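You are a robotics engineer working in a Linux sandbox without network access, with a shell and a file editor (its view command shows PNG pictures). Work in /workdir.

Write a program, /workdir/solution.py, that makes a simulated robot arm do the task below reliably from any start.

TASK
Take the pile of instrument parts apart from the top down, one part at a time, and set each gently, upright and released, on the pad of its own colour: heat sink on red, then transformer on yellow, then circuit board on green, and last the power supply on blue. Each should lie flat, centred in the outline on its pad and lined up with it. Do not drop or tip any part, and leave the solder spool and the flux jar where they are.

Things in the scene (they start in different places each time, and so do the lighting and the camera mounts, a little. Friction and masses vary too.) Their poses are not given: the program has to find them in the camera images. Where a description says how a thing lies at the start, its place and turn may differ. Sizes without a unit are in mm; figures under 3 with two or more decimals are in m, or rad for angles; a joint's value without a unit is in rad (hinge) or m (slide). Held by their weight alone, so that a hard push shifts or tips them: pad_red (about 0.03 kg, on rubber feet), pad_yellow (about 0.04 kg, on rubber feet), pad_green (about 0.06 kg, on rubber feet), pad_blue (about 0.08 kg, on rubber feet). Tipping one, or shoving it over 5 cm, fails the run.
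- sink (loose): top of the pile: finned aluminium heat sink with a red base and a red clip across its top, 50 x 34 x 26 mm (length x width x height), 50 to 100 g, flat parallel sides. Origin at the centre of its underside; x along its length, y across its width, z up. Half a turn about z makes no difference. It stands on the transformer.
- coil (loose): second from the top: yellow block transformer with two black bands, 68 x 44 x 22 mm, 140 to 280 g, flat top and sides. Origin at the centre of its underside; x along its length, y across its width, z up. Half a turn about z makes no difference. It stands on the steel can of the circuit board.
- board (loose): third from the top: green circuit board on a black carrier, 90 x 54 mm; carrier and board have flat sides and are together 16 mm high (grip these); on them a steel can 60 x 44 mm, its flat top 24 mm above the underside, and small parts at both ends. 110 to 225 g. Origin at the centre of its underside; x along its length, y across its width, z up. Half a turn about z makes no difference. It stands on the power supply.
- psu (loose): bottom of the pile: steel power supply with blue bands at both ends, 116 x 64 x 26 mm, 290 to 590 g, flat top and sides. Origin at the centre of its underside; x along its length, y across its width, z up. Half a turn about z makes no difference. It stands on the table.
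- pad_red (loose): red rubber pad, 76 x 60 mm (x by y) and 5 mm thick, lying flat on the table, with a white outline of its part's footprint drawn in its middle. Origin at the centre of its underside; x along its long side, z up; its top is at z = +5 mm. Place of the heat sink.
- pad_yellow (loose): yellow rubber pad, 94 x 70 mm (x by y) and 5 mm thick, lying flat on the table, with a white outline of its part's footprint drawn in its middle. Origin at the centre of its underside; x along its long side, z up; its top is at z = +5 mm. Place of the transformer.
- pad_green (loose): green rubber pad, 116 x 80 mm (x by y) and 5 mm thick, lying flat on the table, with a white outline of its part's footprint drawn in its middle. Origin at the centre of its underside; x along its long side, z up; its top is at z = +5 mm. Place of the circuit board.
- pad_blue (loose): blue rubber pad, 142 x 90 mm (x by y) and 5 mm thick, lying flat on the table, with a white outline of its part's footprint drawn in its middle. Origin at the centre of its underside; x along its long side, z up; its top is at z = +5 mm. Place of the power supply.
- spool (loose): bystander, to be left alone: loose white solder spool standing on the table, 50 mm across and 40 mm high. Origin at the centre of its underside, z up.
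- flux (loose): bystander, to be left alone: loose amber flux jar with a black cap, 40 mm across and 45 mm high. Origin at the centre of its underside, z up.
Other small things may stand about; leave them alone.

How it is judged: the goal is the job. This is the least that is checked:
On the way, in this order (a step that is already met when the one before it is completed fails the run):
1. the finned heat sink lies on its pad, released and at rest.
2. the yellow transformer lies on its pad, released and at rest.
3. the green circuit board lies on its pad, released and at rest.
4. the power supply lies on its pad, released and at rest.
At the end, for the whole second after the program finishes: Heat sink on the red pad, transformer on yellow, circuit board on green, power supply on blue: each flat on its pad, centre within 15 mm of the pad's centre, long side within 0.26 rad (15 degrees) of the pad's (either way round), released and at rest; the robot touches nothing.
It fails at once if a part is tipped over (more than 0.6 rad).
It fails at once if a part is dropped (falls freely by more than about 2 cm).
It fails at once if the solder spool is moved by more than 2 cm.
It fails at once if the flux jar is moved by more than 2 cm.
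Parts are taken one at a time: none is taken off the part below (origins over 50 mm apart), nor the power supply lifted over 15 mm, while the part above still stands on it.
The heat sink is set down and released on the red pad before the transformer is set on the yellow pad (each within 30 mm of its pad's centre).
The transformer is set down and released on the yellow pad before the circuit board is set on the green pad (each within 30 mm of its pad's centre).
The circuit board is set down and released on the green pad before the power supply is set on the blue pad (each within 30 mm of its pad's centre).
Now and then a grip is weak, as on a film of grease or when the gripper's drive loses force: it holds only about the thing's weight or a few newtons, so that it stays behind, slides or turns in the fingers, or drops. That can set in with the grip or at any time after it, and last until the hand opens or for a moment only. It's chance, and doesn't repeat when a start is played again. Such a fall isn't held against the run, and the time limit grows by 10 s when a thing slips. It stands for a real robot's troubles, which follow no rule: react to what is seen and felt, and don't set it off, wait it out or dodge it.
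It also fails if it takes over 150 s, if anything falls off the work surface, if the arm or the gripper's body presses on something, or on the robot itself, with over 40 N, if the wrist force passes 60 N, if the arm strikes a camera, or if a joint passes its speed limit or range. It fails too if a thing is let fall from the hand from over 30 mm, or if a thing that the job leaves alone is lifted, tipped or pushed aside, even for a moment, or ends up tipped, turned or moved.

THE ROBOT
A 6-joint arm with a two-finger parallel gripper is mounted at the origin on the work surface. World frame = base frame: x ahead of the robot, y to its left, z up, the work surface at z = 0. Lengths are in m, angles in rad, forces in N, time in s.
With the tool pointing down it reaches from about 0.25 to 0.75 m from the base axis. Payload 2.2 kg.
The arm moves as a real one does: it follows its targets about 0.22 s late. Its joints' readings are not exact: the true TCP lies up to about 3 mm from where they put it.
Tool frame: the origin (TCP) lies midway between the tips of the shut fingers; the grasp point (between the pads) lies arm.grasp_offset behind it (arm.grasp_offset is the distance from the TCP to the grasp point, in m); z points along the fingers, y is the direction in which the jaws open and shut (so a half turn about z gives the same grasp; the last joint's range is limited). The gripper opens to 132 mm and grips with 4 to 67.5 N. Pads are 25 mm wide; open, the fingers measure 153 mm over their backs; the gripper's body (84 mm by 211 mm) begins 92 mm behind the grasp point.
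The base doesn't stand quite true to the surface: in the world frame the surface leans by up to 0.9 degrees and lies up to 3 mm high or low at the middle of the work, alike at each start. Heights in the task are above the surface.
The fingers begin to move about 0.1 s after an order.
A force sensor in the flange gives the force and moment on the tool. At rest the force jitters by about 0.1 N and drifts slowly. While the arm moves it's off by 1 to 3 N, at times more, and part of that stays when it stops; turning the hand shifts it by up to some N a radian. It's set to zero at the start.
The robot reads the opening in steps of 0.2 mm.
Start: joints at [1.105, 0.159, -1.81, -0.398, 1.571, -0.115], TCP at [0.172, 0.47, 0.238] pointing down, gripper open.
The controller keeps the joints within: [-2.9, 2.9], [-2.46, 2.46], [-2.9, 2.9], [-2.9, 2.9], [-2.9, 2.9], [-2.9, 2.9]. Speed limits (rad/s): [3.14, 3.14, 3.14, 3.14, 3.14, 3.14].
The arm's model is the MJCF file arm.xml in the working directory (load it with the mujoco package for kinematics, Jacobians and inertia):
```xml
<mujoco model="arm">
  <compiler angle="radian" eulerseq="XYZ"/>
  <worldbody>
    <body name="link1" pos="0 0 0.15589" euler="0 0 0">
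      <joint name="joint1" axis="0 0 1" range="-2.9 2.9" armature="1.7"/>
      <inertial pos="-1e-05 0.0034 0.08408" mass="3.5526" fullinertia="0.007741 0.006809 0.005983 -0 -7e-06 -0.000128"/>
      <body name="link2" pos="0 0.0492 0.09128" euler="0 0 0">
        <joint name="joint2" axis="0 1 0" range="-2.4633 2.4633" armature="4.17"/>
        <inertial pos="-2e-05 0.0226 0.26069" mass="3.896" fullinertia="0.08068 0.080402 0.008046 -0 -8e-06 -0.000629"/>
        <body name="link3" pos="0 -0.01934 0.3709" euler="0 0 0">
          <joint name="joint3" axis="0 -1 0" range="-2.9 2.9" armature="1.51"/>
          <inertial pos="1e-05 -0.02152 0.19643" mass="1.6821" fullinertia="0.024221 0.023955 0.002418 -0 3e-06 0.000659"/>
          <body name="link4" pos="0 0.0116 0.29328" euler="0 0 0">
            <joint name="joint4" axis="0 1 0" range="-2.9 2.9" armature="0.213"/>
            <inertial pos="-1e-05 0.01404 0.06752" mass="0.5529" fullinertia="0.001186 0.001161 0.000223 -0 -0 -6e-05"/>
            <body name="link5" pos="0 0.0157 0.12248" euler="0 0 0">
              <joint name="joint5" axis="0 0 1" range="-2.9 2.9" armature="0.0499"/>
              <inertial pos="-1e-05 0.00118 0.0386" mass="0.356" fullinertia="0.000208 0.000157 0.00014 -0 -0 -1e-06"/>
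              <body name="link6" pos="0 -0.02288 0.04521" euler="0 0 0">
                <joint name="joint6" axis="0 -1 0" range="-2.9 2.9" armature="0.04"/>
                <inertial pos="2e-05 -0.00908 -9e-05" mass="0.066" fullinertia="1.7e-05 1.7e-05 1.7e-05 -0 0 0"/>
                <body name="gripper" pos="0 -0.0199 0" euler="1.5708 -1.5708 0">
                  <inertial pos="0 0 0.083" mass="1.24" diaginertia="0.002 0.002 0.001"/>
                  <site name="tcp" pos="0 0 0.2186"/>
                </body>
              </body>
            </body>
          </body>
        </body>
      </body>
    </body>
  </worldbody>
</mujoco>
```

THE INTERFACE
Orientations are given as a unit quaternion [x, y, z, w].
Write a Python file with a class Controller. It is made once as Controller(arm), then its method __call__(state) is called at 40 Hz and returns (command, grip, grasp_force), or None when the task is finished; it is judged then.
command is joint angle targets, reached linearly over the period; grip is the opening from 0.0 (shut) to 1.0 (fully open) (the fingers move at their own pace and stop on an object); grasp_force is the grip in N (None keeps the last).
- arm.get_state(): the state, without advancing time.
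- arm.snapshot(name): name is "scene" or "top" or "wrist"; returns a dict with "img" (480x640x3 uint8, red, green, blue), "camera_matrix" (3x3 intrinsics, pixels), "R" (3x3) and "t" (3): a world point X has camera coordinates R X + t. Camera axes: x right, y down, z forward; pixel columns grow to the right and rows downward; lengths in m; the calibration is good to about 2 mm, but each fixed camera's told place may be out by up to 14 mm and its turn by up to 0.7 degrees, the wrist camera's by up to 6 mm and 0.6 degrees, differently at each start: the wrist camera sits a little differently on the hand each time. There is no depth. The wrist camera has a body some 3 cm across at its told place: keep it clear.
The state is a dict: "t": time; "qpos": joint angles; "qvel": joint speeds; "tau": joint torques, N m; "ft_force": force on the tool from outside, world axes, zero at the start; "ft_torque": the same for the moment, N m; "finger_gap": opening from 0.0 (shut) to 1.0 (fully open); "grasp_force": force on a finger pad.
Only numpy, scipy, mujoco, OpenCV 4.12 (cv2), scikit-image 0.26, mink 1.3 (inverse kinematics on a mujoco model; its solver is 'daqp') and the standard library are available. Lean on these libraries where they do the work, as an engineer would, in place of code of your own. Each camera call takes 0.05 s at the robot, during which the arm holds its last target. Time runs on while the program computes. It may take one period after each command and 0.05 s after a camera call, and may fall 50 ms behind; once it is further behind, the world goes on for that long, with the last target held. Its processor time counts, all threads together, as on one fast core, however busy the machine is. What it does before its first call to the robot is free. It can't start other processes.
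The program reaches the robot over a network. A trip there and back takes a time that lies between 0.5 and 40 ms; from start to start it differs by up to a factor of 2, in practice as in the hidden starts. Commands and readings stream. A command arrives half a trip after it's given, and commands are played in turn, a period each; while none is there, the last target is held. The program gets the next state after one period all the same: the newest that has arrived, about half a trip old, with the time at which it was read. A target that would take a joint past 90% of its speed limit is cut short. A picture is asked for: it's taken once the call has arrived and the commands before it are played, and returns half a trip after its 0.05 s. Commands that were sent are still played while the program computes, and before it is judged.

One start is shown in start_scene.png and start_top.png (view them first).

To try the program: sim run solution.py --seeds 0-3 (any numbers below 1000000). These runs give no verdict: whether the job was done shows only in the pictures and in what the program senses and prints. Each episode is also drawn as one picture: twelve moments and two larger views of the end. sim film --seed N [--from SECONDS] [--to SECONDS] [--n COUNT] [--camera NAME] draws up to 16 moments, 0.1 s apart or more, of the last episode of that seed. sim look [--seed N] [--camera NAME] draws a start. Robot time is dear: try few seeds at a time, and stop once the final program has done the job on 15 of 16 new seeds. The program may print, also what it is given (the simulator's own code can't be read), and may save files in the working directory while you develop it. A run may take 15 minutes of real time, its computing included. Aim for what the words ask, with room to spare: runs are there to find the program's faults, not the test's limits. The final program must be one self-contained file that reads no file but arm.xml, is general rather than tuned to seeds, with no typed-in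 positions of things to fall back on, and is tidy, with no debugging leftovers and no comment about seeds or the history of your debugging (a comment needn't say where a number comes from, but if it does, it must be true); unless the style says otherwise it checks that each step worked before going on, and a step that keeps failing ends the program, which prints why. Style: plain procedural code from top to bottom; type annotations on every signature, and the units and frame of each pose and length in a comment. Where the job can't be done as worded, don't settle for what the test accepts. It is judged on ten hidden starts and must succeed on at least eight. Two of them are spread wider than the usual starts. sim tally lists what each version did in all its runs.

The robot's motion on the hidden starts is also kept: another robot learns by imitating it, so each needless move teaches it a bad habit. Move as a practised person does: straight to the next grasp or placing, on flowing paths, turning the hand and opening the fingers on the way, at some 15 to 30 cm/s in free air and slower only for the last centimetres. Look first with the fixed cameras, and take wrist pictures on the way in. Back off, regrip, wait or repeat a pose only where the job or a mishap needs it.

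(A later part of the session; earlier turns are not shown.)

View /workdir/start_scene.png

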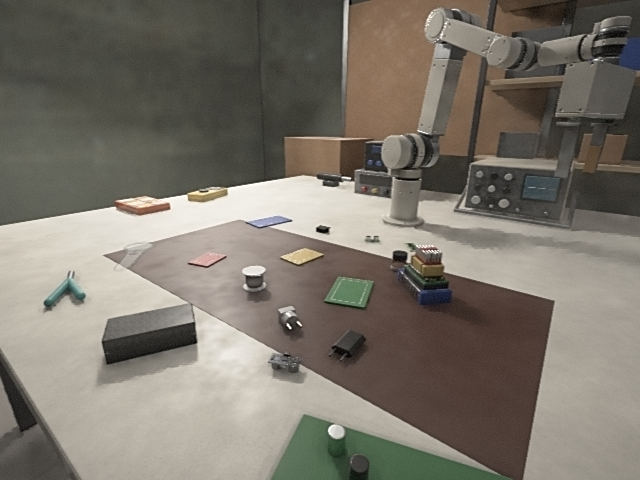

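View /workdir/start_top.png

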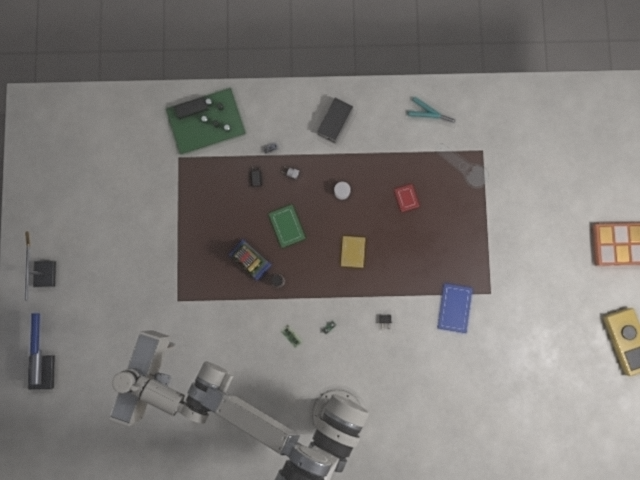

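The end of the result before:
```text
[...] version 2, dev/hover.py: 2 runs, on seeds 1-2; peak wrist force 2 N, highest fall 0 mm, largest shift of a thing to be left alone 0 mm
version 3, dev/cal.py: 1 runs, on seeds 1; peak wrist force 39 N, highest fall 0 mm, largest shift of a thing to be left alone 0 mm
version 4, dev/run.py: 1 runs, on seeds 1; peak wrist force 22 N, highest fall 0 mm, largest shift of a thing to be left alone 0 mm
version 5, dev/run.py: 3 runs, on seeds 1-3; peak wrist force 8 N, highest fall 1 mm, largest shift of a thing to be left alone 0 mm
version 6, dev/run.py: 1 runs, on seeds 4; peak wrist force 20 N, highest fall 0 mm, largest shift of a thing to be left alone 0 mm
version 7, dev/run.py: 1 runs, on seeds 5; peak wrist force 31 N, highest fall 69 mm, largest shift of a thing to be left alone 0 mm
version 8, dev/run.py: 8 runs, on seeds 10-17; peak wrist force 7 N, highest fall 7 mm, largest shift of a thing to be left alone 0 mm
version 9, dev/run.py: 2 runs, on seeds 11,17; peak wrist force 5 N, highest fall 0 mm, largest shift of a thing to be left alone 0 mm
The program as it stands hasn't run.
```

```bash
cd /workdir && sed -n 282,680p solution.py
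```

```text
        across = reach * edges[rows, RISING]
        probes = np.vstack([points[rows] + across, points[rows] - across])
        probes = np.c_[probes, np.ones(len(probes))].astype(np.float32).T
        for first in range(0, len(poses), 4096):
            u, v, w = (cameras[first:first + 4096, axis] @ probes for axis in range(3))
            values = cv2.remap(strength, u / w, v / w, cv2.INTER_NEAREST, borderValue=np.nan)
            high, low = np.hsplit(values, 2)
            contrast = np.clip((high - low) / CLEAR_CUE[int(cue)], -1, 1)
            total[first:first + 4096] += np.where(np.isnan(contrast), 0.25, contrast).sum(axis=1)
    return total / len(edges)


def search(view: View, edges: np.ndarray, guess: np.ndarray, spread: np.ndarray) -> np.ndarray:
    """The best pose (table frame) on a coarse, then a fine grid of +-spread around a guess."""
    radius = np.linalg.norm(edges[:, :2], axis=1).max()
    step = 0.004 * np.array([1, 1, 2, 3 / radius, 3 / radius, 1 / radius])
    poses, sparse = guess @ pose_grid(spread, step), edges[::max(len(edges) // 70, 1)]
    best = poses[np.argsort(-contrast_scores(view, sparse, poses, 0.003))[:16]]
    poses = (best[:, None] @ pose_grid(np.minimum(spread, step / 3), step / 3)).reshape(-1, 4, 4)
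    pixel = (view.camera @ guess)[2, 3] / view.lens[0, 0]
    return poses[np.argmax(contrast_scores(view, edges, poses, max(0.0012, pixel)))]


def measure_edges(light: np.ndarray, cues: np.ndarray, pixels: np.ndarray, normals: np.ndarray,
                  reach: float) -> tuple[np.ndarray, np.ndarray]:
    """Offset (pixels) and weight of the steepest rise of each cue within reach along its normal.

    The weight runs from 0 to 1 and is NaN for a hidden sample.
    """
    steps = np.arange(-reach - 1.5, reach + 1.6, 0.5)
    probes = (pixels[:, None] + steps[:, None] * normals[:, None]).astype(np.float32)
    rgb = cv2.remap(light, probes, None, cv2.INTER_LINEAR, borderValue=(np.nan,) * 3)
    rows = np.arange(len(cues))
    linear, shown = (np.array([cue_strength(values, cue) for cue in range(5)])[cues, rows]
                     for values in (rgb, np.sqrt(rgb)))
    slopes = np.nan_to_num(linear[:, 4:] - linear[:, :-4])
    peak = 1 + np.argmax(slopes[:, 1:-1], axis=1)
    before, top, after = (slopes[rows, peak + shift] for shift in (-1, 0, 1))
    between = np.clip((after - before) / np.maximum(2 * top - before - after, 1e-6), -1, 1)
    rise = (shown[rows, peak + 5] - shown[rows, peak - 1]) / np.take(CLEAR_CUE, cues)
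    weights = np.clip(1.8 * rise - 0.3, 0, 1) * (top >= np.maximum(before, after))
    return steps[peak + 2] + between / 4, np.where(np.isnan(linear).any(axis=1), np.nan, weights)


def refine(view: View, edges: np.ndarray, pose: np.ndarray, guess: np.ndarray,
           doubt: np.ndarray) -> Sighting:
    """Robust fit from a pose, held to a guess (both table frame) by the guess's doubt."""
    light = np.square(view.image)  # edges are blurred evenly in linear light
    nudges = make_pose(1e-5 * np.eye(6)[:, :3], 1e-5 * np.eye(6)[:, 3:])
    for reach in (4, 2.5, 2):
        seen = view.camera @ pose
        points = outline_points(edges, seen)
        pixels = project(view.lens, seen, points)
        along, rising = (project(view.lens, seen, points + 1e-4 * edges[:, way]) - pixels
                         for way in (ALONG, RISING))
        normals = along[:, ::-1] * [1, -1] / np.linalg.norm(along, axis=1, keepdims=True)
        normals *= np.sign(np.sum(normals * rising, axis=1, keepdims=True))
        offsets, strengths = measure_edges(light, edges[:, CUE].astype(int), pixels, normals, reach)
        jacobian = np.array([np.sum((project(view.lens, seen @ nudge, points) - pixels) * normals,
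                                    axis=1) for nudge in nudges]).T / 1e-5
        away = np.linalg.inv(guess) @ pose
        away = np.r_[away[:3, 3], Rotation.from_matrix(away[:3, :3]).as_rotvec()]
        misses = offsets
        for scale in (reach, reach / 2, 1.0):
            weights = 0.4 * np.nan_to_num(strengths) / (1 + (misses / scale) ** 2) ** 2
            information = jacobian.T @ (jacobian * weights[:, None]) + np.diag(doubt ** -2.0)
            step = np.linalg.solve(information, jacobian.T @ (weights * offsets) - away / doubt ** 2)
            misses = offsets - jacobian @ step
        pose = pose @ make_pose(step[:3], step[3:])
    found = np.sum((strengths > 0.3) & (np.abs(misses) < 1.3))
    unhidden = max(np.isfinite(strengths).sum(), 0.15 * len(edges))
    return Sighting(pose, found / unhidden, np.sqrt(np.diag(np.linalg.inv(information))))


def locate(view: View, edges: np.ndarray, guess: np.ndarray, spread: Sequence[float]) -> Sighting:
    """Find a model near a guess (table frame), within +-spread in x, y, z (m) and about them."""
    spread = np.asarray(spread, float)
    start = search(view, edges, guess, spread)
    return refine(view, edges, start, guess, np.maximum(spread, 1e-4))


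def find_pad(view: View, index: int) -> Sighting | None:
    """The best match for a pad among the blobs of its colour and size in the top view."""
    part = PARTS[index]
    strength = cv2.medianBlur(cue_strength(view.image, part.colour), 5) / CLEAR_CUE[part.colour]
    pixel = np.linalg.inv(view.camera)[2, 3] / view.lens[0, 0]
    for threshold in (1.0, 0.6, 1.6):
        _, _, stats, centres = cv2.connectedComponentsWithStats((strength > threshold).astype(np.uint8))
        sizes = stats[:, cv2.CC_STAT_AREA] * pixel ** 2 / np.prod(part.pad_size)
        spots = [back_project(view, centre, 0.0) for centre in centres[(sizes > 0.5) & (sizes < 1.6)]]
        sightings = [locate(view, PAD_RIMS[index], make_pose(spot), (0.02, 0.02, 0, 0, 0, np.pi / 2))
                     for spot in spots if np.hypot(*spot[:2]) < REACH]
        best = max(sightings, key=lambda sighting: sighting.support, default=None)
        if best and best.support > 0.5:
            return best
    return None


def find_pile(view: View, pads: Sequence[np.ndarray]) -> Sighting | None:
    """The pile in the top view: where red, yellow and blue meet away from the pads (table frame)."""
    bare = view
    for part, pad in zip(PARTS, pads):
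        x, y = np.add(part.pad_size, 0.012) / 2
        bare = hide(bare, pad, box_corners((-x, -y, 0), (x, y, PAD_TOP)))
    rim = [(REACH * np.cos(angle), REACH * np.sin(angle), 0) for angle in np.linspace(-1.6, 1.6, 17)]
    together = np.isnan(hide(view, np.eye(4), np.array(rim)).image[..., 0]).astype(np.float32)
    for cue, sigma in ((RED, 4), (YELLOW, 8), (BLUE, 16)):
        strength = np.nan_to_num(cue_strength(bare.image, cue)) / CLEAR_CUE[cue]
        together *= cv2.GaussianBlur(np.clip(strength - 0.5, 0, 1), (0, 0), sigma) + 0.002
    sightings = []
    for _ in range(6):
        pixel = cv2.minMaxLoc(together)[3]
        cv2.circle(together, pixel, 12, 0, -1)
        spot = back_project(view, pixel, PARTS[0].level + PARTS[0].size[2])
        sightings.append(locate(view, PILE_EDGES, make_pose((*spot[:2], 0)),
                                (0.03, 0.03, 0, 0, 0, np.pi / 2)))
        if sightings[-1].support > 0.55:
            break
    best = max(sightings, key=lambda sighting: sighting.support)
    return best if best.support > 0.3 else None


# ------------------------------------------------------------------------------------ motion

class Stroke(NamedTuple):
    rate: np.ndarray  # change of the place per second at full speed
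    start: float      # when it begins to speed up (s on the robot's clock)
    stop: float       # when it begins to slow down
    ramp: float       # how long each of these takes (s)


@dataclass
class Robot:
    arm: Any
    state: dict
    joints: mink.Configuration         # at the latest target
    sensed: mink.Configuration         # at the latest reading
    tcp_task: mink.FrameTask
    origin: np.ndarray                 # the place from which the strokes count
    strokes: list[Stroke] = field(default_factory=list)
    clock: float = 0.0                 # s of commands sent
    opening: float = FULL_OPENING      # m
    grip: float = 10.0                 # N
    least_gap: float = -1.0            # m: if the fingers shut further, the held part is lost
    lifts: deque = field(default_factory=lambda: deque(maxlen=40))  # latest upward forces (N)
    told_mount: np.ndarray | None = None  # the hand's pose in the wrist camera's frame, as told
    true_mount: np.ndarray | None = None  # the same, as seen


def make_robot(arm: Any) -> Robot:
    model = mujoco.MjModel.from_xml_path("arm.xml")
    state = arm.get_state()
    robot = Robot(arm, state, mink.Configuration(model, state["qpos"]), mink.Configuration(model),
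                  mink.FrameTask("tcp", "site", 1.0, 0.3), np.zeros(6))
    robot.origin = place_of(hand_pose(robot))
    return robot


def hand_pose(robot: Robot) -> np.ndarray:
    """The hand's pose (table frame) by the latest joint readings."""
    robot.sensed.update(robot.state["qpos"])
    tool = robot.sensed.get_transform_frame_to_world("tcp", "site").as_matrix()
    return np.linalg.inv(BASE_FROM_TABLE) @ tool @ TOOL_FROM_HAND


def finger_gap(robot: Robot) -> float:
    """The measured opening (m)."""
    return robot.state["finger_gap"] * FULL_OPENING


def push_felt(robot: Robot) -> float:
    """By how much (N) the upward force on the hand exceeds its recent level."""
    return robot.lifts[-1] - float(np.median(robot.lifts))


def eased(time: np.ndarray | float, ramp: float) -> np.ndarray:
    """Way gone (s at full speed) a time after starting to speed up over a cosine ramp (s)."""
    within = np.clip(time, 0, ramp)
    return within / 2 - ramp / (2 * np.pi) * np.sin(np.pi * within / ramp) + np.maximum(time - ramp, 0)


def planned(robot: Robot, time: np.ndarray | float) -> np.ndarray:
    """The place that is commanded at a time (s), or at each of several times."""
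    time = np.asarray(time)[..., None]
    return robot.origin + 0 * time + sum(
        s.rate * (eased(time - s.start, s.ramp) - eased(time - s.stop, s.ramp))
        for s in robot.strokes)


def end_time(robot: Robot) -> float:
    """When (s) the planned strokes are over."""
    return max([robot.clock] + [stroke.stop + stroke.ramp for stroke in robot.strokes])


def end_place(robot: Robot) -> np.ndarray:
    """The place at which the planned strokes end."""
    return planned(robot, end_time(robot))


def add_stroke(robot: Robot, change: Sequence[float], start: float, span: float,
               ramp: float) -> None:
    """Plan a change of place that begins at start and lasts span + ramp (s)."""
    robot.strokes.append(Stroke(np.divide(change, span), start, start + span, ramp))


def brake(robot: Robot, ramp: float = 0.25) -> None:
    """Replace the plan by a smooth stop within ramp (s); a descent ends at once."""
    here = planned(robot, robot.clock)
    rate = (here - planned(robot, robot.clock - 1e-3)) / 1e-3
    if rate[2] < 0:
        here[2], rate[2] = hand_pose(robot)[2, 3], 0
    robot.origin = here - rate * ramp / 2
    robot.strokes = [Stroke(rate, robot.clock - ramp, robot.clock, ramp)]


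def stay(robot: Robot) -> None:
    """Drop the plan and command the point at which the hand is."""
    robot.origin = planned(robot, robot.clock)
    robot.origin[:3] = hand_pose(robot)[:3, 3]
    robot.strokes = []


def time_to_cover(share: float, span: float, ramp: float) -> float:
    """How long (s) a stroke of span + ramp (s) takes over a share of its way."""
    times = np.linspace(0, span + ramp, 50)
    return float(np.interp(share * span, eased(times, ramp) - eased(times - span, ramp), times))


def set_off(robot: Robot, goal: np.ndarray) -> float:
    """Plan the way across to a place, rising first if it is higher; return when (s) it ends."""
    here, start = end_place(robot), robot.clock
    change = goal - here
    rise = change[2]
    if rise > 0.002:
        span = max(rise / LIFT_SPEED, 0.2)
        add_stroke(robot, rise * UP, start, span, 0.35)
        start += time_to_cover(max(1 - (HEADROOM - 0.005) / rise, 0.7), span, 0.35) - 0.16
        change[2] = 0
    span = max(np.linalg.norm(change[:3]) / SPEED, np.abs(change[3:]).max() / TURN_SPEED, 0.15)
    ramp = min(0.6, span + 0.15)
    add_stroke(robot, change, start, span, ramp)
    share = np.clip(-here[:2] @ change[:2] / max(change[:2] @ change[:2], 1e-9), 0, 1)
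    nearest = here[:2] + share * change[:2]
    short = min(INNER_RADIUS, np.hypot(*here[:2]), np.hypot(*goal[:2])) - np.hypot(*nearest)
    if short > 0.005:
        bend, quarter = np.r_[short * nearest / np.hypot(*nearest), 0, 0, 0, 0], (span + ramp) / 4
        add_stroke(robot, bend, start, quarter, quarter)
        add_stroke(robot, -bend, start + 2 * quarter, quarter, quarter)
    return start + span + ramp


def steer(robot: Robot, goal: np.ndarray) -> None:
    """Blend in a correction that makes the plan end at a place."""
    change = goal - end_place(robot)
    span = max(np.linalg.norm(change[:3]) / 0.15, np.abs(change[3:]).max() / TURN_SPEED, 0.15)
    add_stroke(robot, change, robot.clock, span, 0.25)


def descend(robot: Robot, goal: np.ndarray, free: float) -> None:
    """Plan the way down to a place; its first free m may overlap the way across."""
    times = np.arange(robot.clock, end_time(robot) + PERIOD, PERIOD)
    left = np.abs(planned(robot, times) - end_place(robot)) @ [1, 1, 0, 0.03, 0.03, 0.03]
    aligned = times[left > 0.001].max(initial=robot.clock)
    change = goal - end_place(robot)
    drop = max(-change[2], 1e-3)
    span = max(drop / LIFT_SPEED, 0.25)
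    start = max(aligned - time_to_cover(free / drop, span, 0.45), robot.clock)
    add_stroke(robot, change, start, span, 0.45)


def above(place: np.ndarray, height: float) -> np.ndarray:
    """The place from which the hand comes to this one along its fingers, at a TCP height (m)."""
    axis = pose_of(place)[:3, 2]
    return place + np.r_[axis / axis[2] * (height - place[2]), 0, 0, 0]


def tick(robot: Robot) -> Motion:
    """Send one period of the plan, then check on a part that is being held."""
    robot.clock += PERIOD
    while robot.strokes and robot.strokes[0].stop + robot.strokes[0].ramp < robot.clock - PERIOD:
        done = robot.strokes.pop(0)
        robot.origin = robot.origin + done.rate * (done.stop - done.start)
    now, soon = planned(robot, [robot.clock, robot.clock + PERIOD])
    tool = BASE_FROM_TABLE @ pose_of(now + (soon - now) * LEAD / PERIOD) @ TOOL_FROM_HAND
    robot.tcp_task.set_target(mink.SE3.from_matrix(tool))
    for _ in range(2):
        step = mink.solve_ik(robot.joints, [robot.tcp_task], 1.0, "daqp", damping=1e-6)
        robot.joints.integrate_inplace(step, 1.0)
    yield robot.joints.q, robot.opening / FULL_OPENING, robot.grip
    robot.lifts.append(robot.state["ft_force"][2])
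    if finger_gap(robot) < robot.least_gap:
        raise Mishap("it slipped out of the fingers")


def run_until(robot: Robot, time: float) -> Motion:
    """Follow the plan up to a time (s) on the robot's clock."""
    while robot.clock < time:
        yield from tick(robot)


def hand_places(thing: np.ndarray, hand: np.ndarray, turn_range: float) -> list[np.ndarray]:
    """The places for a hand pose given in the frame of a thing, whose pose is in the table frame.

    The thing may be taken either way round, with the hand within turn_range (rad) of radial.
    """
    places = [place_of(thing @ way @ hand) for way in (np.eye(4), HALF_TURN)]
    radial = np.arctan2(thing[1, 3], thing[0, 3])
    for place in places:
        place[3] = radial + (place[3] - radial + np.pi) % (2 * np.pi) - np.pi
    return [place for place in places if abs(place[3] - radial) <= turn_range]


def least_turn(places: Sequence[np.ndarray], start: np.ndarray) -> np.ndarray:
    """Of several places, the one whose yaw is nearest to that of a start place."""
    return min(places, key=lambda place: abs(place[3] - start[3]))


# ----------------------------------------------------------------------------------- looking

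@dataclass
class Scene:
    """What is known of the parts and pads, in the order of PARTS; poses in the table frame."""
    parts: list[np.ndarray]
    pads: list[np.ndarray]
    top_pads: list[np.ndarray]  # the pads as the top camera put them
    surface: float = 0.0        # the surface's z (m) as it appeared under the last part gripped
    # Landmarks as x + iy (m): where the top camera put each, and where the wrist camera did.
    landmarks: dict[int, tuple[complex, complex]] = field(default_factory=dict)


def take_view(robot: Robot, name: str) -> View:
    """A picture, with the camera where it is told to be."""
    shot = robot.arm.snapshot(name)
    camera = np.eye(4)
    camera[:3, :3], camera[:3, 3] = shot["R"], shot["t"]
    return View(shot["img"].astype(np.float32), shot["camera_matrix"], camera @ BASE_FROM_TABLE)


def calibrate_wrist(robot: Robot) -> None:
    """Find how the wrist camera sits on the resting hand from where it sees the open fingers."""
    view = take_view(robot, "wrist")
    robot.told_mount = view.camera @ hand_pose(robot)
    eye = make_pose(np.linalg.inv(robot.told_mount)[:3, 3])
    edges = FINGER_EDGES.copy()
    edges[:, POINT] -= eye[:3, 3]
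    view = view._replace(camera=robot.told_mount)
    poses = eye @ pose_grid(np.array([0.009, 0.009, 0.006, 0, 0, 0]), np.full(6, 0.0012))
    start = poses[np.argmax(contrast_scores(view, edges, poses, 0.001))]
    fingers = refine(view, edges, start, eye, np.array([0.004] * 3 + [0.005] * 3))
    robot.true_mount = robot.told_mount
    if fingers.support > 0.6:
        robot.true_mount = robot.told_mount @ fingers.pose @ np.linalg.inv(eye)
    else:
        print("fingers not recognised: using the wrist camera's told place")


def wrist_view(robot: Robot) -> tuple[View, np.ndarray]:
    """A wrist picture with the gripper's body blanked out, and the hand's pose (table frame) in it."""
    view = take_view(robot, "wrist")
    hand = np.linalg.inv(view.camera) @ robot.told_mount
    view = view._replace(camera=robot.true_mount @ np.linalg.inv(hand))
    return hide(view, hand, box_corners((-0.06, -0.15, 0.098), (0.012, 0.15, 0.11))), hand


def past_fingers(robot: Robot, view: View, hand: np.ndarray) -> View:
    """A wrist view, taken with the hand at a pose (table frame), with the fingers blanked out."""
    inner = finger_gap(robot) / 2 - 0.001
    outer = max(finger_gap(robot), robot.opening) / 2 + 0.012
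    solids = [box_corners((-0.014, side * inner, low), (0.014, side * far, 0.1))
              for side in (1, -1) for low, far in ((0, outer), (0.092, outer + 0.04))]
    return hide(view, hand, *solids)


def survey(robot: Robot) -> Scene | None:
    """The pile and the pads as the top camera sees them, if it sees them all."""
    view = take_view(robot, "top")
    pads = [find_pad(view, index) for index in range(len(PARTS))]
    if None in pads:
        return None
    pads = [pad.pose for pad in pads]
    pile = find_pile(view, pads)
    if pile is None:
        return None
    return Scene([pile.pose @ make_pose((0, 0, part.level)) for part in PARTS], pads, list(pads))


def add_landmark(scene: Scene, key: int, from_top: np.ndarray, from_wrist: np.ndarray) -> None:
    """Learn the top camera's error from two poses of a thing, and mend the unseen pads by it."""
    scene.landmarks[key] = complex(*from_top[:2, 3]), complex(*from_wrist[:2, 3])
    top, wrist = np.array(list(scene.landmarks.values())).T
    arms, errors = top - top.mean(), wrist - top
    twist = np.vdot(arms, errors) / (np.vdot(arms, arms) + 0.2 ** 2)
    for index, pad in enumerate(scene.top_pads):
        if index not in scene.landmarks:
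            error = errors.mean() + twist * (complex(*pad[:2, 3]) - top.mean())
            scene.pads[index] = make_pose((error.real, error.imag, 0)) @ pad


def look_at_part(robot: Robot, scene: Scene, index: int) -> bool:
```

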